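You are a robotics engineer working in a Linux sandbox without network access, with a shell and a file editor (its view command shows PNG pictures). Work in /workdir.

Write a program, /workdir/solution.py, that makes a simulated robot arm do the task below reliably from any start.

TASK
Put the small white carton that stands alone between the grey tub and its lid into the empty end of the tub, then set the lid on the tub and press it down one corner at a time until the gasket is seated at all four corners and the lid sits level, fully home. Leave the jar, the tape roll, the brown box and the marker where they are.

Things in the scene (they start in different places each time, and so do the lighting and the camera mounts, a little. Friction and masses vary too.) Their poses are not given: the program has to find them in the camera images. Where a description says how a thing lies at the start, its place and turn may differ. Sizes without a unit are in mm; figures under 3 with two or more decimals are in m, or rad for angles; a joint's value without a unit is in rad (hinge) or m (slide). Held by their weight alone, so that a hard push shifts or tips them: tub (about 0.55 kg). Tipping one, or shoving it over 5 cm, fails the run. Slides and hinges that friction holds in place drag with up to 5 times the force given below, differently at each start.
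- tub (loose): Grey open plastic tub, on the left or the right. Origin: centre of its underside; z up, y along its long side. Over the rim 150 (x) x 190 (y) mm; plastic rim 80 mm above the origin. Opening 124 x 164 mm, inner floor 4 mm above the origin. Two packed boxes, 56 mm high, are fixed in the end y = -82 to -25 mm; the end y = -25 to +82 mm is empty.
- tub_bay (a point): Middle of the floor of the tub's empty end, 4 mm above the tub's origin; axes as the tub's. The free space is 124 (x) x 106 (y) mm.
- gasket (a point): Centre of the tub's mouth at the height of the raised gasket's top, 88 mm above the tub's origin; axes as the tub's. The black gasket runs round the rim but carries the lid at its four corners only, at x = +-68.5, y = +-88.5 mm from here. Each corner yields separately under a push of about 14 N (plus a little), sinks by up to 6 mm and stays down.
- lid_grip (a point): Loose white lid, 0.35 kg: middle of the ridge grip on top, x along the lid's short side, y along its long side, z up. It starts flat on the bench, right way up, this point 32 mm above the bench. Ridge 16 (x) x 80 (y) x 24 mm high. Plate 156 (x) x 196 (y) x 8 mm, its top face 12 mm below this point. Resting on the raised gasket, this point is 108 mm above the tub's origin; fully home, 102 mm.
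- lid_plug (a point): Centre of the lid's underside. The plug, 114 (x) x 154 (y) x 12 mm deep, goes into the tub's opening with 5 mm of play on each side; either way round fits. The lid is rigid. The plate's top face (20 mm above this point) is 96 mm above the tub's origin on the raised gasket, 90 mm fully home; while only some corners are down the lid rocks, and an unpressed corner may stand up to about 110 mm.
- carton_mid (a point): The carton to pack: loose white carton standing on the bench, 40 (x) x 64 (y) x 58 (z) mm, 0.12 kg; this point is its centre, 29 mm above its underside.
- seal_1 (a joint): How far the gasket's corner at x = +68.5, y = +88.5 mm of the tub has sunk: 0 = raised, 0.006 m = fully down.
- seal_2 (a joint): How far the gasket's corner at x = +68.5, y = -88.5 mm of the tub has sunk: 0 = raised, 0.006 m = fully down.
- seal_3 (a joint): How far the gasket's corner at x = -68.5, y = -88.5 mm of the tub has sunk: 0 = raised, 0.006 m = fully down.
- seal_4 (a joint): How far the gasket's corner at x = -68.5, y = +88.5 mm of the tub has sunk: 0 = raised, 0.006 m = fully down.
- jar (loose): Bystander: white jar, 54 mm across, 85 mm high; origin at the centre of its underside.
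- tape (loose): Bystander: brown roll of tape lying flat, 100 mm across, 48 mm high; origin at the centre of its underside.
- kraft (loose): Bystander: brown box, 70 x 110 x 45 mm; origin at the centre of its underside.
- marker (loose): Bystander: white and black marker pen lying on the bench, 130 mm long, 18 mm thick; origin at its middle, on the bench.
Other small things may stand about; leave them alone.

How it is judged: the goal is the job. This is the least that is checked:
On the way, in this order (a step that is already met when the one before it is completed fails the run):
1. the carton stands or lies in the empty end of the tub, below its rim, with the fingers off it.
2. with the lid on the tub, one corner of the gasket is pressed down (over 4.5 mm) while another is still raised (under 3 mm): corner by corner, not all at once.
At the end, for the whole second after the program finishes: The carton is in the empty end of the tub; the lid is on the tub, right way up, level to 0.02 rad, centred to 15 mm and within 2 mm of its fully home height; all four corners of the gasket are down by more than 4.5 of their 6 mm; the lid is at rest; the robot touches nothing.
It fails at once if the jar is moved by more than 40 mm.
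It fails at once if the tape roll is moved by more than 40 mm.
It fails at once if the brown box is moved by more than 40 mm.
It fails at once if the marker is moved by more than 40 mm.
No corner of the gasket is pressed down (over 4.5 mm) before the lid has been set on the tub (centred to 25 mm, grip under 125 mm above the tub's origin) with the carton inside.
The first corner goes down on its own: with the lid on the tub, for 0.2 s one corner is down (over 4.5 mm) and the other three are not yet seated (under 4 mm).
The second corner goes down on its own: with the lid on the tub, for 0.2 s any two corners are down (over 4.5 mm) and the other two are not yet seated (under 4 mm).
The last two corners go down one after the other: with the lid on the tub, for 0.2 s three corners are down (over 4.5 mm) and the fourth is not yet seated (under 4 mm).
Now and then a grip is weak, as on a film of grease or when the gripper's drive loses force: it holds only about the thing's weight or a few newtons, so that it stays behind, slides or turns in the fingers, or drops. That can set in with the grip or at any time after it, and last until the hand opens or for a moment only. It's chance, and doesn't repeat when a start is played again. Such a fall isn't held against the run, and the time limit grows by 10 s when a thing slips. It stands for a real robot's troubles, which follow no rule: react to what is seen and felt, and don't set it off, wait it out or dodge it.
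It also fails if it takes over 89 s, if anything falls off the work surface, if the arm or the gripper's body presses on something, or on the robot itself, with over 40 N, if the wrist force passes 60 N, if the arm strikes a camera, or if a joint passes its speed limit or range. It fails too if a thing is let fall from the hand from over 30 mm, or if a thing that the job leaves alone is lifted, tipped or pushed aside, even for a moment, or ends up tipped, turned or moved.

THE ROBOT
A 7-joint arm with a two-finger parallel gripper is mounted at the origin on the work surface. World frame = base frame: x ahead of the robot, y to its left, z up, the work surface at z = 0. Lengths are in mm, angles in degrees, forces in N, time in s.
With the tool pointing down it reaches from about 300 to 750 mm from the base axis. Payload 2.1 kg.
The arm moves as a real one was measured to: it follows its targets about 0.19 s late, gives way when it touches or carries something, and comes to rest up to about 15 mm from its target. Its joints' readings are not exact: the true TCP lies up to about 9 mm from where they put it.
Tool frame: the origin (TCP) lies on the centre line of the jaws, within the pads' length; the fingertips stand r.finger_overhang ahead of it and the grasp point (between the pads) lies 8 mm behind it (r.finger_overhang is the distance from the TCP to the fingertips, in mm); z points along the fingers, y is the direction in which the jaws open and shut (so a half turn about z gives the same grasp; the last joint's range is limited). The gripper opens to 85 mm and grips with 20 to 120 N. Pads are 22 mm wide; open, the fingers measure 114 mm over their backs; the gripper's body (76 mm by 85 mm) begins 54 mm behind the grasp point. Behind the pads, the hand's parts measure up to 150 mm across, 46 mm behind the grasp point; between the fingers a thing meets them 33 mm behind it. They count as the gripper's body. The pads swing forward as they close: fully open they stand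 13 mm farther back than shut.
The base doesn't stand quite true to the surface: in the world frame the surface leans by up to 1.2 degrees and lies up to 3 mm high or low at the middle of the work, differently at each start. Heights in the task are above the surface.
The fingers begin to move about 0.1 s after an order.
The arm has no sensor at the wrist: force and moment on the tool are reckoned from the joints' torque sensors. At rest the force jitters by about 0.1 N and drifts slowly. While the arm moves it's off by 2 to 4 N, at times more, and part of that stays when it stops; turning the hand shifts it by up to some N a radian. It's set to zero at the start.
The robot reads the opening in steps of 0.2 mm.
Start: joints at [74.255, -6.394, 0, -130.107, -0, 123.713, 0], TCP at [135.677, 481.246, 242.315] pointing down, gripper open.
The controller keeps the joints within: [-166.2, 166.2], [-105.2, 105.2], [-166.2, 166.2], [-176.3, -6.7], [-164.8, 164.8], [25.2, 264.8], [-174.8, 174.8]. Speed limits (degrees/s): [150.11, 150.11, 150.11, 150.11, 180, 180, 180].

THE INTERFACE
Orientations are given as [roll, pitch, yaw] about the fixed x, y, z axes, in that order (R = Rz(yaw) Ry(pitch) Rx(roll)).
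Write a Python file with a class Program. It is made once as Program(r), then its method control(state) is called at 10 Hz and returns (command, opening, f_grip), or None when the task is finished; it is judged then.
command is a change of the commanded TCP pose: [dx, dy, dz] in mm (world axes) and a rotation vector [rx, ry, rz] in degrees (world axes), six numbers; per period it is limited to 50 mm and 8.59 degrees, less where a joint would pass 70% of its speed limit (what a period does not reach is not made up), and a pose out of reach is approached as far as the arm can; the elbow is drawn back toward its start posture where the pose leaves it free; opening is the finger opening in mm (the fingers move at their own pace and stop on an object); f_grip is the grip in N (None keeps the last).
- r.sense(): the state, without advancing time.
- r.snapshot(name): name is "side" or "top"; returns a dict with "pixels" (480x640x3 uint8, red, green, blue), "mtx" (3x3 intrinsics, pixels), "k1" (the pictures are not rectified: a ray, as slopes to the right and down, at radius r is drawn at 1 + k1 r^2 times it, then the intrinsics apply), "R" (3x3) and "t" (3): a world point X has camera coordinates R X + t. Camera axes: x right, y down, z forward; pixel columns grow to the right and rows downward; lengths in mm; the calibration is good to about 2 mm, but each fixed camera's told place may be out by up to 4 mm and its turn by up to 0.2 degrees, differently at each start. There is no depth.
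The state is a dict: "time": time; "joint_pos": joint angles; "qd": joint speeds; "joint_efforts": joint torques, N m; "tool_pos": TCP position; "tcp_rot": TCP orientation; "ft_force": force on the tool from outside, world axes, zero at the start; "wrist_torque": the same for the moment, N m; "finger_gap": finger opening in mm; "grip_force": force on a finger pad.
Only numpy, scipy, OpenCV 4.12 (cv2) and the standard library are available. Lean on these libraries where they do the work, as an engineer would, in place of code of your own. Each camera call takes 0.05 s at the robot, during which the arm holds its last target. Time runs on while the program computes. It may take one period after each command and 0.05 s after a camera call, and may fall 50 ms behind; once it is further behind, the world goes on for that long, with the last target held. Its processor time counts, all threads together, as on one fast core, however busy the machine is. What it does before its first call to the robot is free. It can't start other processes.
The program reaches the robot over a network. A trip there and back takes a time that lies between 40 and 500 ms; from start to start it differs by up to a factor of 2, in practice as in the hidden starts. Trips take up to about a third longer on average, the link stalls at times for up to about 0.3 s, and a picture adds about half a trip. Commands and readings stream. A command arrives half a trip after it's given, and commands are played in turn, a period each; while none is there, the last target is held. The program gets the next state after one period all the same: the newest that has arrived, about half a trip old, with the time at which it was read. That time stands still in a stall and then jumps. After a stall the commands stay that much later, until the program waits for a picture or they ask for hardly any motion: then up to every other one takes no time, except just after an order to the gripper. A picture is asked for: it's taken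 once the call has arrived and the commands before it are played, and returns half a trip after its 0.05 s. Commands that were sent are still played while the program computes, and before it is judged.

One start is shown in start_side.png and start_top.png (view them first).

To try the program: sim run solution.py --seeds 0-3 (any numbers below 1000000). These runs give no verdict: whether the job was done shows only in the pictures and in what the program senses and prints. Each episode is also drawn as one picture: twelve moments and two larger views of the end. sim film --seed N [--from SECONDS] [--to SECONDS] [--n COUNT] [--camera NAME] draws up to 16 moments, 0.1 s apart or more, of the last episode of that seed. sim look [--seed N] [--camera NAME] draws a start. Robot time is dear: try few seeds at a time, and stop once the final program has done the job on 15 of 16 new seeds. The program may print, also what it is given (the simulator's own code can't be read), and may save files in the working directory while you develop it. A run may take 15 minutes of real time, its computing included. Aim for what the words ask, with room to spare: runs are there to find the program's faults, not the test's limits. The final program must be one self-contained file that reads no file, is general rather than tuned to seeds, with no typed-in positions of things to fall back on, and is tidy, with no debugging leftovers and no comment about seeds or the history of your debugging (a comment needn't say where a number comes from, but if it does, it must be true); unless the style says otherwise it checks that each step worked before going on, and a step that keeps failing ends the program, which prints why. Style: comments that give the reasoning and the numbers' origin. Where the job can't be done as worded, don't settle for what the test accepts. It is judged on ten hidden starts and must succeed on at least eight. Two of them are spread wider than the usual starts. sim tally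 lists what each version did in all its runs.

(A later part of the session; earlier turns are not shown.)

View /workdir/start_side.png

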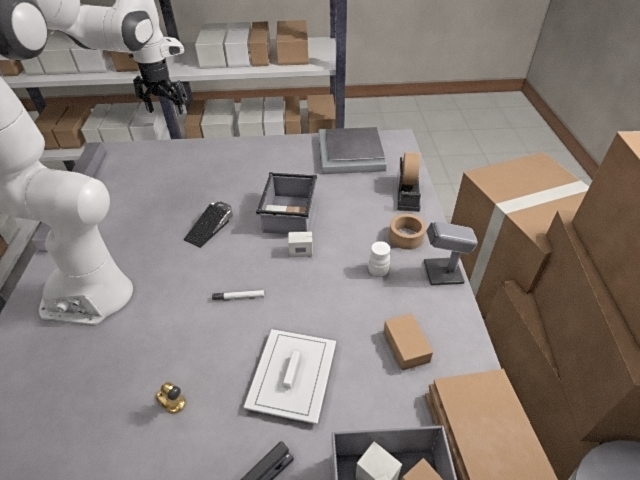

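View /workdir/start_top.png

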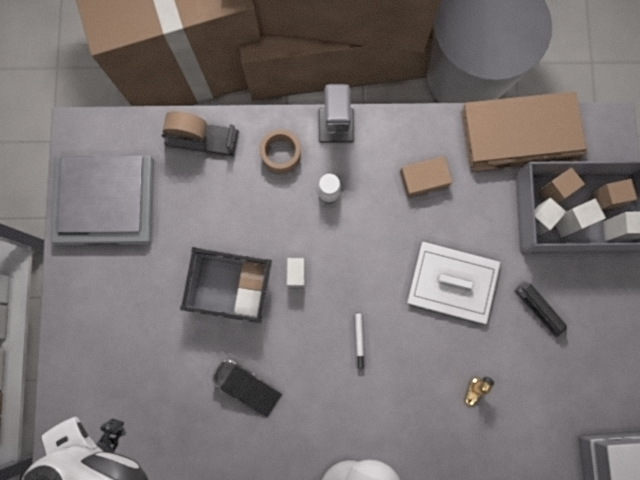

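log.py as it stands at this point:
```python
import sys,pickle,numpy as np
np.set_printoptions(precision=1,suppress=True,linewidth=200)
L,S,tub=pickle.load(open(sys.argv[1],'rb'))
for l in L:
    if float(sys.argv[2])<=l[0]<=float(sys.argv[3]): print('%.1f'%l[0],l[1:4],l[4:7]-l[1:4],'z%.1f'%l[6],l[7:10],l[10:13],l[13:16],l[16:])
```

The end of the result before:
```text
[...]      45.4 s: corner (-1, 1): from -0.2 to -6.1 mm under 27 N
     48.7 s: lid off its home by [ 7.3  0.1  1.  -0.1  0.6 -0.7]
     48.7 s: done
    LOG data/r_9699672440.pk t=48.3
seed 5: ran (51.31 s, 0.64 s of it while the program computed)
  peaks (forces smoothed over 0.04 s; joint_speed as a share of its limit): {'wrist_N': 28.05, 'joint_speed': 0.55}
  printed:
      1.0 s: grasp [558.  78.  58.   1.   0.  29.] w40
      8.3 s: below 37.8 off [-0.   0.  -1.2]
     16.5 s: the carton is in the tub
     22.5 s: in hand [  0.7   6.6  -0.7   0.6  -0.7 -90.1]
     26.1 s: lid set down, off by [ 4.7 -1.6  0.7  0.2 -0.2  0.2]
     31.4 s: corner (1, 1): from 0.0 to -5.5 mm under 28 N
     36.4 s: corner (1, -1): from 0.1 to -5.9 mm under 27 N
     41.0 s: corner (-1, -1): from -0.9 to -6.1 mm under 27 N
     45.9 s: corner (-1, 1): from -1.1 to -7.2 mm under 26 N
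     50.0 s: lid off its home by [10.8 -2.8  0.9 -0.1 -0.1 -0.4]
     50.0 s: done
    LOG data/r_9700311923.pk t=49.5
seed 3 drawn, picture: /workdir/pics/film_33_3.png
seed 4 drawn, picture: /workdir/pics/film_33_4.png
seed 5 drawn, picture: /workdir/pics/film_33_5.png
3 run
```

```bash
cd /workdir; python3 log.py data/r_9700264162.pk 24 37.2 | cut -c1-150; python3 log.py data/r_9700264162.pk 17.5 19.6
```

View /workdir/pics/film_33_3.png

```text
24.0 [ 519.  -254.5  110.6] [-0.4  0.6 -0.4] z110.2 [ 9.4 -5.1  0.1] [-0.3  0.6 -0.1] [-1.3 -1.7 -3.7] [14.9 60.1]
24.1 [ 519.  -254.5  108.8] [-0.1  0.7 -0.3] z108.5 [ 9.  -5.2  0.1] [-0.3  0.6 -0.1] [-0.7 -1.7 -4.2] [14.9 60.1]
24.2 [ 519.  -254.5  107. ] [ 0.2  0.8 -0.2] z106.8 [ 8.  -5.1  0.1] [-0.2  0.6 -0.1] [-2.  -1.5 -4. ] [14.9 60.1]
24.3 [ 519.1 -254.5  105.2] [ 0.5  0.9 -0.3] z104.9 [ 7.4 -5.1  0. ] [-0.2  0.7 -0.1] [-1.8 -1.  -4. ] [14.9 60.1]
24.4 [ 519.1 -254.5  103.4] [ 0.6  0.8 -0.4] z103.0 [ 7.5 -5.1  0.1] [-0.2  0.7 -0.1] [-1.3 -1.2 -4.1] [14.9 60.1]
24.5 [ 519.1 -254.5  101.6] [ 0.6  0.6 -0.3] z101.3 [ 8.  -5.3  0.1] [-0.2  0.7 -0.2] [-0.6 -2.  -4.4] [14.9 60.1]
24.6 [ 519.2 -254.5   99.8] [ 0.6  0.4 -0.2] z99.6 [ 8.4 -5.4  0.1] [-0.2  0.8 -0.2] [-0.7 -1.9 -3.8] [14.9 60.1]
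24.7 [ 519.2 -254.4   98. ] [ 0.7  0.2 -0. ] z98.0 [ 8.3 -5.4  0.1] [-0.2  0.8 -0.2] [-1.1 -2.  -4.1] [14.9 60.1]
24.8 [ 519.2 -254.4   96.2] [0.9 0.2 0.1] z96.3 [ 7.7 -5.4  0.1] [-0.1  0.8 -0.2] [-1.1 -2.1 -5.1] [14.9 60.1]
24.9 [ 519.3 -254.4   94.4] [1.3 0.3 0.7] z95.1 [ 6.9 -5.3  0. ] [-0.1  0.8 -0.2] [-2.8 -1.1 -1.8] [14.9 61.1]
25.0 [ 519.3 -254.4   92.6] [ 1.7 -0.   2.6] z95.1 [ 6.3 -5.2  0. ] [ 0.   0.8 -0.2] [-2.2 -0.8 -2.7] [14.9 60.7]
25.1 [ 519.3 -254.4   90.8] [ 1.9 -0.2  4.1] z94.9 [ 6.1 -5.2  0. ] [ 0.1  0.8 -0.2] [-3.  -0.1 -1.2] [14.9 61.1]
25.2 [ 519.4 -254.4   89. ] [ 2.2 -0.4  5.6] z94.6 [ 6.1 -5.1  0. ] [ 0.1  0.8 -0.2] [-3.3  0.2 -0.5] [14.9 61.3]
25.3 [ 519.4 -254.4   87.2] [ 2.4 -0.6  7.2] z94.3 [ 6. -5.  0.] [ 0.2  0.7 -0.1] [-3.3  0.3  0.2] [14.9 61.5]
25.4 [ 519.4 -254.4   85.4] [ 2.7 -0.8  8.7] z94.0 [ 5.4 -4.8  0. ] [ 0.3  0.7 -0.1] [-3.5  0.   0.7] [14.9 61.5]
25.5 [ 519.5 -254.4   83.6] [ 3.2 -0.9 10. ] z93.6 [ 4.5 -4.6 -0. ] [ 0.4  0.6 -0. ] [-3.5  0.1  1.4] [14.9 62. ]
25.6 [ 519.3 -254.4   90.2] [ 3.7 -1.2  3.1] z93.3 [0. 0. 0.] [0.5 0.5 0. ] [-3.8 -0.2  2.2] [14.9 62. ]
25.7 [ 519.3 -254.4   90.2] [ 3.9 -1.4  2.9] z93.1 [0. 0. 0.] [0.6 0.5 0. ] [-4.1 -0.5  4. ] [14.9 61.9]
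25.8 [ 519.3 -254.4   90.2] [ 4.1 -1.5  2.7] z92.9 [0. 0. 0.] [0.7 0.4 0. ] [-4.5 -0.2  5.6] [14.9 62. ]
25.9 [ 519.3 -254.4   90.2] [ 4.2 -1.4  2.7] z92.9 [0. 0. 0.] [0.8 0.4 0.1] [-3.2 -1.3  3.8] [14.9 61.6]
26.2 [ 519.3 -254.4   90.2] [ 4.1 -1.4  2.7] z92.9 [0. 0. 0.] [0.8 0.4 0.1] [-2.7 -1.1  3.5] [14.9 61.7]
26.3 [ 519.3 -254.4   90.2] [ 4.  -1.4  2.5] z92.7 [0. 0. 0.] [0.8 0.4 0.1] [-3.9 -1.7  3. ] [18.4  2.1]
26.4 [ 519.3 -254.4   90.2] [ 1.5 -1.7  1.7] z91.9 [0. 0. 0.] [0.6 0.4 0.1] [-4.3 -1.4  4.3] [33.1  2.4]
26.5 [ 519.3 -254.4   97.4] [ 0.4 -1.9 -6.3] z91.1 [0. 0. 0.] [0.5 0.5 0. ] [-2.7 -2.   3.7] [40.   2.1]
26.6 [ 519.3 -254.4  113.2] [  0.4  -1.9 -22.1] z91.1 [0. 0. 0.] [0.5 0.5 0. ] [-2.7 -2.   3.8] [40.   2.2]
26.7 [ 519.3 -254.4  129.1] [  0.4  -1.9 -37.9] z91.2 [0. 0. 0.] [0.6 0.5 0.1] [-2.3 -2.   2. ] [40.   1.3]
26.8 [ 519.3 -254.4  136.3] [  0.8  -1.6 -44.6] z91.6 [0. 0. 0.] [0.6 0.5 0.1] [-0.6 -2.3 -1.7] [40.  0.]
26.9 [ 522.8 -248.8  136.3] [ -0.6  -6.5 -40.5] z95.8 [0. 0. 0.] [1.  0.3 0.2] [-0.5 -2.3 -2.1] [40.  0.]
27.0 [ 531.6 -234.8  136.3] [ -7.6 -19.9 -30.3] z105.9 [0. 0. 0.] [1.3 0.2 0.4] [-0.2 -1.6 -2.3] [40.  0.]
27.1 [ 542.9 -216.5  136.3] [-18.  -37.6 -17.4] z118.9 [0. 0. 0.] [1.6 0.1 0.4] [-0.6 -3.4 -1.3] [40.  0.]
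27.2 [ 554.3 -198.3  136.3] [-28.1 -53.4  -7.7] z128.6 [0. 0. 0.] [1.8 0.1 0.4] [-1.1 -4.2 -1. ] [40.  0.]
27.3 [ 563.  -184.3  136.3] [-33.1 -59.7  -3.7] z132.6 [0. 0. 0.] [2.  0.1 0.3] [-3.1 -4.  -1.8] [40.  0.]
27.4 [ 566.5 -178.7  136.3] [-29.7 -50.8  -3.1] z133.1 [0. 0. 0.] [2.  0.2 0.3] [-1.4 -3.6 -1.2] [40.  0.]
27.5 [ 566.5 -178.7  136.3] [-20.6 -31.3  -2.4] z133.8 [0. 0. 0.] [2.  0.3 0.4] [-0.5 -1.6 -1.7] [40.  0.]
27.6 [ 566.5 -178.7  136.3] [-11.  -11.8  -1.6] z134.7 [0. 0. 0.] [2.  0.3 0.5] [-1.  -1.6 -2.1] [40.  0.]
27.7 [ 566.5 -178.7  136.3] [-4.   1.8 -1.2] z135.0 [0. 0. 0.] [2.  0.3 0.6] [-0.9 -1.7 -1.2] [37.5  0. ]
27.8 [ 566.5 -178.7  136.3] [-1.1  6.6 -1.6] z134.7 [0. 0. 0.] [2.  0.3 0.6] [-0.9 -2.  -1.6] [23.  0.]
27.9 [ 566.5 -178.7  136.3] [-0.7  6.2 -2.1] z134.2 [0. 0. 0.] [2.  0.3 0.5] [-1.3 -3.6 -1.2] [7.9 0. ]
28.0 [ 566.5 -178.7  136.3] [-0.7  5.5 -2.4] z133.9 [0. 0. 0.] [2.  0.3 0.4] [-1.5 -3.4 -0.6] [0. 0.]
28.1 [ 566.5 -178.7  136.3] [-0.7  5.2 -2.5] z133.8 [0. 0. 0.] [1.9 0.3 0.4] [-1.7 -3.1 -0.9] [0. 0.]
28.2 [ 566.5 -178.7  136.3] [-0.7  5.1 -2.4] z133.9 [0. 0. 0.] [1.9 0.3 0.4] [-1.6 -3.  -0.9] [0. 0.]
28.3 [ 566.6 -178.6  130.3] [-0.8  5.1  3.7] z133.9 [ 1.6 -0.5  0. ] [2.  0.3 0.4] [-1.5 -3.2 -0.9] [0. 0.]
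28.4 [ 566.8 -178.6  124.3] [-0.9  5.   9.7] z133.9 [ 3.2 -1.   0. ] [1.9 0.3 0.4] [-1.4 -3.2 -0.8] [0. 0.]
28.5 [ 566.9 -178.6  118.3] [-1.1  4.9 15.5] z133.8 [ 4.8 -1.5  0. ] [1.9 0.3 0.4] [-1.3 -2.7 -0.8] [0. 0.]
28.6 [ 567.  -178.6  112.3] [-1.5  4.9 19.9] z132.2 [ 4.8 -1.5  0. ] [1.8 0.4 0.4] [-0.8 -2.5 -0.6] [0. 0.]
28.7 [ 567.1 -178.6  106.3] [-2.2  4.9 21.9] z128.2 [ 4.8 -1.5  0. ] [1.5 0.5 0.4] [-0.9 -1.5  0.1] [0. 0.]
28.8 [ 567.1 -178.6  103.8] [-2.7  5.  18.8] z122.6 [ 6.  -3.5  0. ] [1.  0.7 0.4] [-0.8 -1.  -0.9] [0. 0.]
28.9 [ 567.2 -178.6  101.3] [-3.2  5.  15. ] z116.2 [ 6.8 -5.   0. ] [0.6 0.9 0.3] [-0.5 -2.3 -1.1] [0. 0.]
29.0 [ 567.2 -178.6   98.8] [-3.   4.8 11.1] z109.9 [ 7.2 -5.7  0. ] [0.5 0.9 0.3] [-1.2 -2.8 -0.6] [0. 0.]
29.1 [ 567.3 -178.6   96.3] [-2.6  3.9  8.5] z104.8 [ 7.2 -5.5  0. ] [0.4 1.  0.2] [-0.7 -1.7 -0.6] [0. 0.]
29.2 [ 567.3 -178.6   93.8] [-1.8  2.4  7.7] z101.4 [ 6.8 -4.7  0. ] [0.3 0.9 0.1] [-1.3 -0.7 -1.1] [0. 0.]
29.3 [ 567.3 -178.5   91.3] [-0.9  1.1  7.9] z99.2 [ 6.2 -3.7  0. ] [0.3 0.9 0. ] [-2.1 -1.8 -0.8] [0. 0.]
29.4 [ 567.4 -178.5   88.8] [-0.4  0.5  8.5] z97.2 [ 6.2 -3.8  0. ] [0.3 0.9 0. ] [-1.6 -1.7 -0.3] [0. 0.]
29.5 [ 567.4 -178.5   86.3] [-0.2  0.4  8.9] z95.2 [ 6.5 -4.6  0. ] [0.3 0.9 0. ] [-0.7 -1.6 -0.1] [0. 0.]
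29.6 [ 567.5 -178.5   83.8] [-0.   0.3  9.9] z93.7 [ 6.8 -5.3  0. ] [0.4 0.9 0. ] [-2.1 -1.4  4.2] [-0.  2.]
29.7 [ 567.5 -178.5   81.3] [ 0.1  0.3 12.5] z93.7 [ 6.9 -5.6  0. ] [0.4 0.9 0. ] [-1.6 -0.8  3.5] [-0.   1.9]
29.8 [ 567.6 -178.5   78.8] [ 0.   0.3 14.9] z93.7 [ 6.7 -5.3  0. ] [0.4 0.9 0. ] [-2.1 -0.6  5. ] [-0.   2.6]
29.9 [ 566.6 -177.5   76.4] [ 1.  -0.7 17.9] z94.3 [ 6.7 -5.3  0. ] [0.4 0.9 0. ] [-2.8 -0.5  6.5] [-0.   3.3]
30.0 [ 565.6 -176.6   73.4] [ 2.3 -1.8 20.8] z94.2 [ 6.7 -5.3  0. ] [0.4 0.9 0. ] [-2.8 -0.7  7.8] [-0.   3.9]
30.1 [ 564.5 -175.6   70.4] [ 3.9 -2.9 23.8] z94.2 [ 6.7 -5.3  0. ] [0.5 0.8 0. ] [-3.2 -0.5  9.6] [-0.   4.7]
30.2 [ 563.2 -174.8   67.4] [ 5.7 -3.9 26.7] z94.1 [ 6.7 -5.3  0. ] [0.6 0.8 0. ] [-4.  -1.1 11.2] [-0.   5.5]
30.3 [ 561.8 -173.9   64.4] [ 7.5 -5.  29.6] z94.1 [ 6.7 -5.3  0. ] [0.7 0.8 0. ] [-4.3 -0.7 12.4] [-0.   6.3]
30.4 [ 560.3 -172.9   61.4] [ 9.4 -6.1 32.5] z94.0 [ 6.7 -5.3  0. ] [ 0.8  0.7 -0. ] [-4.6 -0.5 14.6] [-0.   7.8]
30.5 [ 558.5 -171.8   58.4] [11.5 -7.2 35.4] z93.9 [ 6.7 -5.3  0. ] [ 0.9  0.7 -0. ] [-5.5 -0.3 17.5] [-0.   9.2]
30.6 [ 556.5 -170.8   55.4] [13.8 -8.4 38.2] z93.6 [ 6.7 -5.3  0. ] [ 1.   0.6 -0. ] [-6.2 -0.3 18.5] [-0.   9.8]
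30.7 [ 554.6 -169.8   52.6] [15.6 -9.3 40.2] z92.8 [ 6.7 -5.3  0. ] [ 1.2  0.6 -0.1] [-5.9 -0.3 19.6] [-0.  10.3]
30.8 [ 553.  -168.8   50.1] [ 17.4 -10.1  41.5] z91.6 [ 6.7 -5.3  0. ] [ 1.4  0.5 -0.1] [-5.5 -0.4 21.2] [-0.  10.8]
30.9 [ 551.5 -167.9   47.9] [ 18.9 -10.8  42.4] z90.3 [ 6.7 -5.3  0. ] [ 1.6  0.4 -0.1] [-5.1 -0.8 22.2] [-0.  11.1]
31.0 [ 550.1 -167.1   46.3] [ 20.4 -11.5  43.1] z89.4 [ 6.7 -5.3  0. ] [ 1.9  0.3 -0.1] [-5.2 -0.8 24.8] [-0.  12.1]
31.1 [ 548.8 -166.4   44.9] [ 21.6 -12.1  44.5] z89.4 [ 6.7 -5.3  0. ] [ 2.1  0.2 -0.1] [-4.8 -1.  25.6] [-0.  12.8]
31.2 [ 547.7 -165.8   43.8] [ 22.7 -12.6  45.6] z89.4 [ 6.7 -5.3  0. ] [ 2.4  0.1 -0.1] [-4.4 -1.6 26.5] [-0.  13.3]
31.3 [ 549.1 -166.8   50.7] [ 21.2 -11.6  38.7] z89.3 [ 6.2 -4.9  0. ] [ 2.6 -0.  -0.1] [-4.4 -1.8 26.9] [-0.  13.6]
31.4 [ 552.6 -169.2   67.8] [17.7 -9.2 21.5] z89.3 [ 5.  -3.9  0. ] [ 2.8 -0.1 -0.1] [-4.2 -2.  27.1] [-0.  13.8]
31.5 [ 557.1 -172.3   90. ] [13.2 -6.1 -0.6] z89.4 [ 3.3 -2.7  0. ] [ 3.  -0.2 -0.1] [-3.1 -2.1 25. ] [-0.  12.7]
31.6 [ 561.7 -175.3  112.3] [  8.7  -3.  -22.6] z89.7 [ 1.7 -1.4  0. ] [ 3.  -0.2 -0.1] [-1.9 -2.2 18.6] [-0.   9.6]
31.7 [ 565.1 -177.7  129.4] [  5.4  -0.7 -39.2] z90.2 [ 0.5 -0.4  0. ] [ 3.1 -0.2 -0.1] [-1.  -2.7  9. ] [-0.   4.8]
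31.8 [ 566.5 -178.7  136.3] [  3.4   0.5 -45.3] z91.0 [ 0. -0.  0.] [ 2.9 -0.1 -0.1] [ 0.1 -3.   0.1] [-0.   0.4]
31.9 [ 566.5 -178.7  136.3] [  0.7   1.6 -41.8] z94.5 [ 0. -0.  0.] [ 2.   0.2 -0.1] [-0.9 -2.6 -2.7] [-0.  0.]
32.0 [ 566.5 -178.7  136.3] [  1.4   1.4 -30.7] z105.5 [ 0. -0.  0.] [ 1.6  0.4 -0. ] [-0.3 -1.7 -3. ] [0. 0.]
32.1 [ 567.  -186.1  136.3] [  3.2   8.2 -16.7] z119.6 [ 0. -0.  0.] [ 1.7  0.3 -0. ] [-1.  -1.4 -1.9] [0. 0.]
32.2 [ 568.  -205.2  136.3] [ 3.  27.1 -6.9] z129.4 [ 0. -0.  0.] [1.9 0.3 0. ] [-0.9 -1.9 -1.1] [0. 0.]
32.3 [ 569.5 -231.3  136.3] [ 1.3 53.2 -3.4] z132.8 [ 0. -0.  0.] [1.9 0.2 0. ] [-1.3 -1.5 -1.8] [0. 0.]
32.4 [ 571.1 -259.8  136.3] [-1.2 79.7 -3.4] z132.8 [ 0. -0.  0.] [ 1.9  0.2 -0.2] [-1.6 -1.5 -1.5] [0. 0.]
32.5 [ 572.5 -285.9  136.3] [-4.2 97.  -2.7] z133.6 [ 0. -0.  0.] [ 1.8  0.  -0.4] [-1.3 -0.  -1.6] [0. 0.]
32.6 [ 573.6 -305.   136.3] [-6.4 97.2 -0.8] z135.5 [ 0. -0.  0.] [ 1.8 -0.2 -0.5] [-1.4 -0.1 -1.3] [0. 0.]
32.7 [ 574.  -312.5  136.3] [-7.6 77.   1.1] z137.3 [ 0. -0.  0.] [ 1.8 -0.6 -0.6] [-0.9 -0.9 -0.6] [0. 0.]
32.8 [ 574.  -312.5  136.3] [-8.4 46.6  1.9] z138.2 [ 0. -0.  0.] [ 1.6 -0.9 -0.7] [-0.7 -2.1 -1.3] [0. 0.]
32.9 [ 574.  -312.5  136.3] [-8.9 19.9  1.4] z137.7 [ 0. -0.  0.] [ 1.5 -1.1 -0.7] [-0.3 -3.2 -1. ] [0. 0.]
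33.0 [ 574.  -312.5  136.3] [-8.5  2.7 -0.3] z135.9 [ 0. -0.  0.] [ 1.4 -1.2 -0.8] [-1.1 -2.6 -0. ] [0. 0.]
33.1 [ 574.  -312.5  136.3] [-6.9 -3.7 -2.4] z133.9 [ 0. -0.  0.] [ 1.3 -1.2 -0.7] [-0.6 -1.6 -0.9] [0. 0.]
33.2 [ 574.1 -312.4  130.3] [-5.1 -3.8  2.4] z132.7 [ 1.5 -0.8  0. ] [ 1.2 -1.1 -0.6] [-1.1 -1.4 -0.9] [0. 0.]
33.3 [ 574.2 -312.4  124.3] [-4.  -2.7  8.4] z132.6 [ 2.9 -1.6  0. ] [ 1.2 -1.  -0.5] [-0.9 -1.5 -1.4] [0. 0.]
33.4 [ 574.3 -312.4  118.3] [-3.5 -2.1 14.7] z133.0 [ 4.4 -2.4  0. ] [ 1.2 -1.  -0.5] [-1.3 -2.  -0.9] [0. 0.]
33.5 [ 574.4 -312.4  112.3] [-3.6 -1.7 19.6] z131.9 [ 4.4 -2.4  0. ] [ 1.2 -1.  -0.4] [-1.5 -2.2 -1. ] [0. 0.]
33.6 [ 574.5 -312.4  106.3] [-4.1 -1.3 21.9] z128.2 [ 4.4 -2.4  0. ] [ 0.9 -0.8 -0.4] [-1.1 -2.5 -0.4] [0. 0.]
33.7 [ 574.6 -312.4  103.8] [-4.4 -0.9 18.8] z122.5 [ 6.4 -2.   0. ] [ 0.6 -0.6 -0.4] [-1.2 -1.3 -0.7] [0. 0.]
33.8 [ 574.6 -312.4  101.3] [-5.  -0.3 14.7] z116.0 [ 7.7 -2.   0.1] [ 0.1 -0.4 -0.3] [-0.8 -2.4 -0.9] [0. 0.]
33.9 [ 574.6 -312.4   98.8] [-5.1  0.1 10.9] z109.6 [ 8.5 -2.3  0.1] [-0.1 -0.2 -0.3] [-1.3 -1.2 -1.2] [0. 0.]
34.0 [ 574.7 -312.4   96.3] [-4.3  0.5  8.3] z104.6 [ 8.5 -2.6  0.1] [-0.2 -0.2 -0.2] [-0.8 -2.  -0.7] [0. 0.]
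34.1 [ 574.7 -312.3   93.8] [-2.8  0.9  7.6] z101.4 [ 7.8 -2.9  0.1] [-0.3 -0.1 -0.1] [-0.9 -2.1 -1.2] [0. 0.]
34.2 [ 574.8 -312.3   91.3] [-1.4  1.   8. ] z99.3 [ 6.7 -3.2  0. ] [-0.2 -0.1 -0.1] [-0.9 -1.6 -0.3] [0. 0.]
34.3 [ 574.8 -312.3   88.8] [-0.6  0.8  8.6] z97.4 [ 6.8 -3.   0. ] [-0.2 -0.1 -0.1] [-0.4 -1.5 -0.4] [0. 0.]
34.4 [ 574.9 -312.3   86.3] [-0.4  0.6  9. ] z95.2 [ 7.4 -2.8  0.1] [-0.2 -0.1 -0.1] [-0.5 -0.9 -0.2] [0. 0.]
34.5 [ 574.9 -312.3   83.8] [-0.2  0.4 10. ] z93.8 [ 8.  -2.8  0.1] [-0.2 -0.2 -0.1] [-3.5  0.5  3. ] [-0.   1.5]
34.6 [ 575.  -312.3   81.3] [-0.2  0.4 12.6] z93.8 [ 8.2 -2.9  0.1] [-0.2 -0.2 -0.1] [-2.5  0.1  2.9] [-0.   1.9]
34.7 [ 575.  -312.3   78.8] [-0.2  0.4 15. ] z93.8 [ 8.  -3.2  0.1] [-0.2 -0.1 -0.1] [-2.7 -0.2  3.7] [-0.   2.4]
34.8 [ 573.9 -311.6   75.8] [ 0.8 -0.2 18. ] z93.7 [ 8.  -3.2  0.1] [-0.2 -0.1 -0.1] [-2.9 -0.2  5.1] [-0.   3.1]
34.9 [ 572.7 -310.9   72.8] [ 2.  -0.9 20.9] z93.7 [ 8.  -3.2  0.1] [-0.2 -0.1 -0.1] [-3.4  0.1  6.4] [-0.   3.8]
35.0 [ 571.4 -310.1   69.8] [ 3.4 -1.7 23.8] z93.6 [ 8.  -3.2  0.1] [-0.2 -0.1 -0.1] [-3.8  0.3  7.9] [-0.   4.6]
35.1 [ 569.8 -309.2   66.8] [ 5.  -2.6 26.8] z93.5 [ 8.  -3.2  0.1] [-0.2 -0.1 -0.1] [-4.6  0.6  9.3] [-0.   5.3]
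35.2 [ 568.  -308.2   63.8] [ 6.7 -3.6 29.7] z93.5 [ 8.  -3.2  0.1] [-0.1 -0.1 -0.1] [-5.3  0.9 11.3] [-0.   6.3]
35.3 [ 566.1 -307.2   60.8] [ 8.6 -4.6 32.4] z93.2 [ 8.  -3.2  0.1] [-0.1 -0.1 -0.1] [-5.7  1.  12.6] [-0.  7.]
35.4 [ 564.4 -306.4   57.8] [10.3 -5.3 34.4] z92.2 [ 8.  -3.2  0.1] [ 0.  -0.1 -0.1] [-5.   0.3 14.2] [-0.   7.3]
35.5 [ 562.8 -305.7   54.8] [12.1 -6.  36. ] z90.7 [ 8.  -3.2  0.1] [ 0.2 -0.2 -0.1] [-4.9 -0.  15.4] [-0.   7.7]
35.6 [ 561.5 -305.2   51.8] [13.4 -6.4 37.3] z89.1 [ 8.  -3.2  0.1] [ 0.5 -0.4 -0.1] [-3.4 -0.7 15.6] [-0.   7.9]
35.7 [ 560.1 -304.6   48.8] [14.9 -7.  39.5] z88.3 [ 8.  -3.2  0.1] [ 0.6 -0.5 -0.1] [-4.3 -0.5 18.9] [0.  9.5]
35.8 [ 558.6 -304.    46.5] [16.3 -7.6 41.7] z88.2 [ 8.  -3.2  0.1] [ 0.7 -0.5 -0.1] [-4.5 -0.2 22.1] [ 0.  11.1]
35.9 [ 557.4 -303.4   44.6] [17.6 -8.2 43.5] z88.1 [ 8.  -3.2  0.1] [ 0.9 -0.6 -0.1] [-4.3  0.  23.3] [ 0.  11.8]
36.0 [ 556.  -302.8   43. ] [18.8 -8.7 45.1] z88.1 [ 8.  -3.2  0.1] [ 1.  -0.7 -0.1] [-4.5  0.2 24.6] [ 0.  12.4]
36.1 [ 557.4 -303.5   49.9] [17.4 -8.  38.2] z88.0 [ 7.4 -2.9  0.1] [ 1.3 -0.8 -0.1] [-4.3  0.1 25.2] [ 0.  12.9]
36.2 [ 560.7 -305.3   67.1] [14.1 -6.1 20.9] z88.0 [ 5.9 -2.3  0. ] [ 1.5 -0.9 -0.1] [-4.6  0.  25.9] [ 0.  13.3]
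36.3 [ 565.  -307.6   89.5] [ 9.8 -3.8 -1.4] z88.1 [ 4.  -1.6  0. ] [ 1.6 -1.  -0.1] [-4.  -0.4 23.9] [-0.  12.3]
36.4 [ 569.3 -309.9  111.9] [  5.5  -1.5 -23.5] z88.4 [ 2.1 -0.8  0. ] [ 1.7 -1.  -0.1] [-2.8 -0.7 17.8] [-0.   9.2]
36.5 [ 572.7 -311.7  129.1] [  2.4   0.2 -40.3] z88.9 [ 0.6 -0.2  0. ] [ 1.7 -1.  -0.1] [-1.5 -1.2  8.2] [-0.   4.4]
36.6 [ 574.  -312.5  136. ] [  1.1   0.9 -46.5] z89.6 [ 0. -0.  0.] [ 1.7 -1.  -0.1] [-0.7 -1.9 -1.3] [-0.  0.]
36.7 [ 574.  -312.5  136. ] [  0.    1.2 -42.9] z93.2 [ 0. -0.  0.] [ 1.4 -0.7 -0.2] [-1.4 -1.7 -2.3] [0. 0.]
36.8 [ 574.  -312.5  136. ] [  1.3   0.2 -31.4] z104.7 [ 0. -0.  0.] [ 1.2 -0.6 -0.2] [-1.2 -2.4 -1.9] [0. 0.]
36.9 [ 566.6 -312.9  136. ] [ 10.6  -0.8 -16.8] z119.2 [ 0. -0.  0.] [ 1.4 -0.7 -0.2] [-1.4 -2.7 -1.3] [0. 0.]
37.0 [ 548.1 -313.9  136. ] [29.8 -0.3 -6.6] z129.4 [ 0. -0.  0.] [ 1.5 -0.7 -0.3] [-0.4 -1.9 -0.7] [0. 0.]
37.1 [ 524.1 -315.2  136. ] [53.5  1.1 -3. ] z133.0 [ 0. -0.  0.] [ 1.6 -0.7 -0.3] [ 0.1 -0.8 -0.9] [0. 0.]
37.2 [ 500.  -316.6  136. ] [75.7  1.8 -3.9] z132.2 [ 0. -0.  0.] [ 1.4 -0.7 -0.4] [ 1.6 -1.8 -0.8] [0. 0.]
17.5 [432.2 127.1  46.7] [-3.4 -0.7 23.9] z70.5 [4.8 1.4 0. ] [ 0.4 -0.3 -0. ] [-0.2 -1.4 -1. ] [46.  0.]
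17.6 [432.3 127.1  40.7] [-2.9 -0.9 24.9] z65.6 [6.  1.8 0. ] [ 0.4 -0.3  0.1] [ 0.4 -2.  -0.3] [46.  0.]
17.7 [432.4 127.1  34.7] [-3.  -1.  24.5] z59.1 [6.7 2.1 0. ] [ 0.4 -0.3  0.1] [ 0.1 -1.8 -0.1] [46.  0.]
17.8 [432.5 127.2  28.7] [-3.2 -1.  23.8] z52.5 [7.1 2.2 0. ] [ 0.4 -0.2  0.2] [ 0.1 -1.1 -0.7] [46.  0.]
17.9 [432.6 127.2  26.2] [-2.7 -0.8 20.1] z46.3 [7.1 2.2 0. ] [ 0.4 -0.2  0.1] [-0.1 -1.8 -0.2] [46.  0.]
18.0 [432.6 127.2  23.7] [-1.8 -0.5 16.7] z40.3 [6.7 2.  0. ] [ 0.4 -0.2  0.1] [-0.7 -3.2 -0.6] [46.  0.]
18.1 [432.7 127.2  21.2] [-1.1 -0.2 13.4] z34.6 [6.2 1.8 0. ] [ 0.4 -0.2  0.1] [ 0.6 -2.9 -0. ] [46.  0.]
18.2 [432.7 127.2  18.7] [-0.8  0.  10.9] z29.6 [6.4 1.8 0. ] [ 0.4 -0.1  0. ] [ 0.5 -2.7 -0.1] [46.  0.]
18.3 [432.8 127.2  16.2] [-0.6  0.1  9.8] z26.0 [6.8 1.9 0. ] [ 0.4 -0.   0. ] [ 1.3 -2.2 -0.4] [46.  0.]
18.4 [432.8 127.2  13.7] [-0.6  0.   9.7] z23.3 [7.2 2.  0. ] [ 0.4 -0.   0. ] [ 0.6 -2.9 -1.1] [46.  0.]
18.5 [432.9 127.2  11.2] [-0.7 -0.  10.1] z21.3 [7.4 2.1 0. ] [ 0.4 -0.   0. ] [ 0.6 -2.5 -1. ] [46.  0.]
18.6 [432.9 127.2   8.7] [-0.5 -0.  10.6] z19.3 [7.2 2.  0. ] [ 0.4 -0.1  0. ] [ 0.7 -1.5 -1.1] [46.  0.]
18.7 [432.9 127.2   6.2] [-0.2  0.1 11. ] z17.2 [6.7 1.9 0. ] [ 0.4 -0.1  0. ] [-0.3 -1.4 -0.8] [46.  0.]
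18.8 [433.  127.2   3.7] [ 0.1  0.2 11.2] z14.9 [6.4 1.7 0. ] [ 0.4 -0.1  0. ] [ 0.3 -0.9 -0.6] [46.  0.]
18.9 [432.8 127.2  11.5] [1.2 0.5 3. ] z14.5 [0. 0. 0.] [ 0.5 -0.2  0. ] [-2.3 -2.2  6.7] [46.  4.]
19.0 [432.8 127.2  11.5] [1.6 0.6 3. ] z14.5 [0. 0. 0.] [ 0.5 -0.3  0. ] [-2.2 -2.4  5.2] [46.   3.1]
19.1 [432.8 127.2  11.5] [2.3 0.9 3.2] z14.7 [0. 0. 0.] [ 0.5 -0.4  0.1] [-3.4 -0.8 12.7] [43.7  7.1]
19.2 [432.8 127.2  11.5] [3.7 1.5 5. ] z16.5 [0. 0. 0.] [ 0.6 -0.7  0.1] [-2.9 -4.   8.5] [29.   4.5]
19.3 [432.8 127.2  11.5] [ 4.6 -0.   5.8] z17.3 [0. 0. 0.] [ 0.7 -0.8 -0.1] [-0.6 -1.5  5.3] [14.9 62.5]
19.4 [432.8 127.2  19.2] [ 4.6 -0.1 -1.8] z17.4 [0. 0. 0.] [ 0.7 -0.8 -0. ] [-1.  -2.8  6. ] [14.9 61.9]
19.5 [432.8 127.2  39. ] [  4.6  -0.1 -21.7] z17.3 [0. 0. 0.] [ 0.6 -0.8 -0. ] [-1.6 -3.1  7.7] [14.9 62.2]
```

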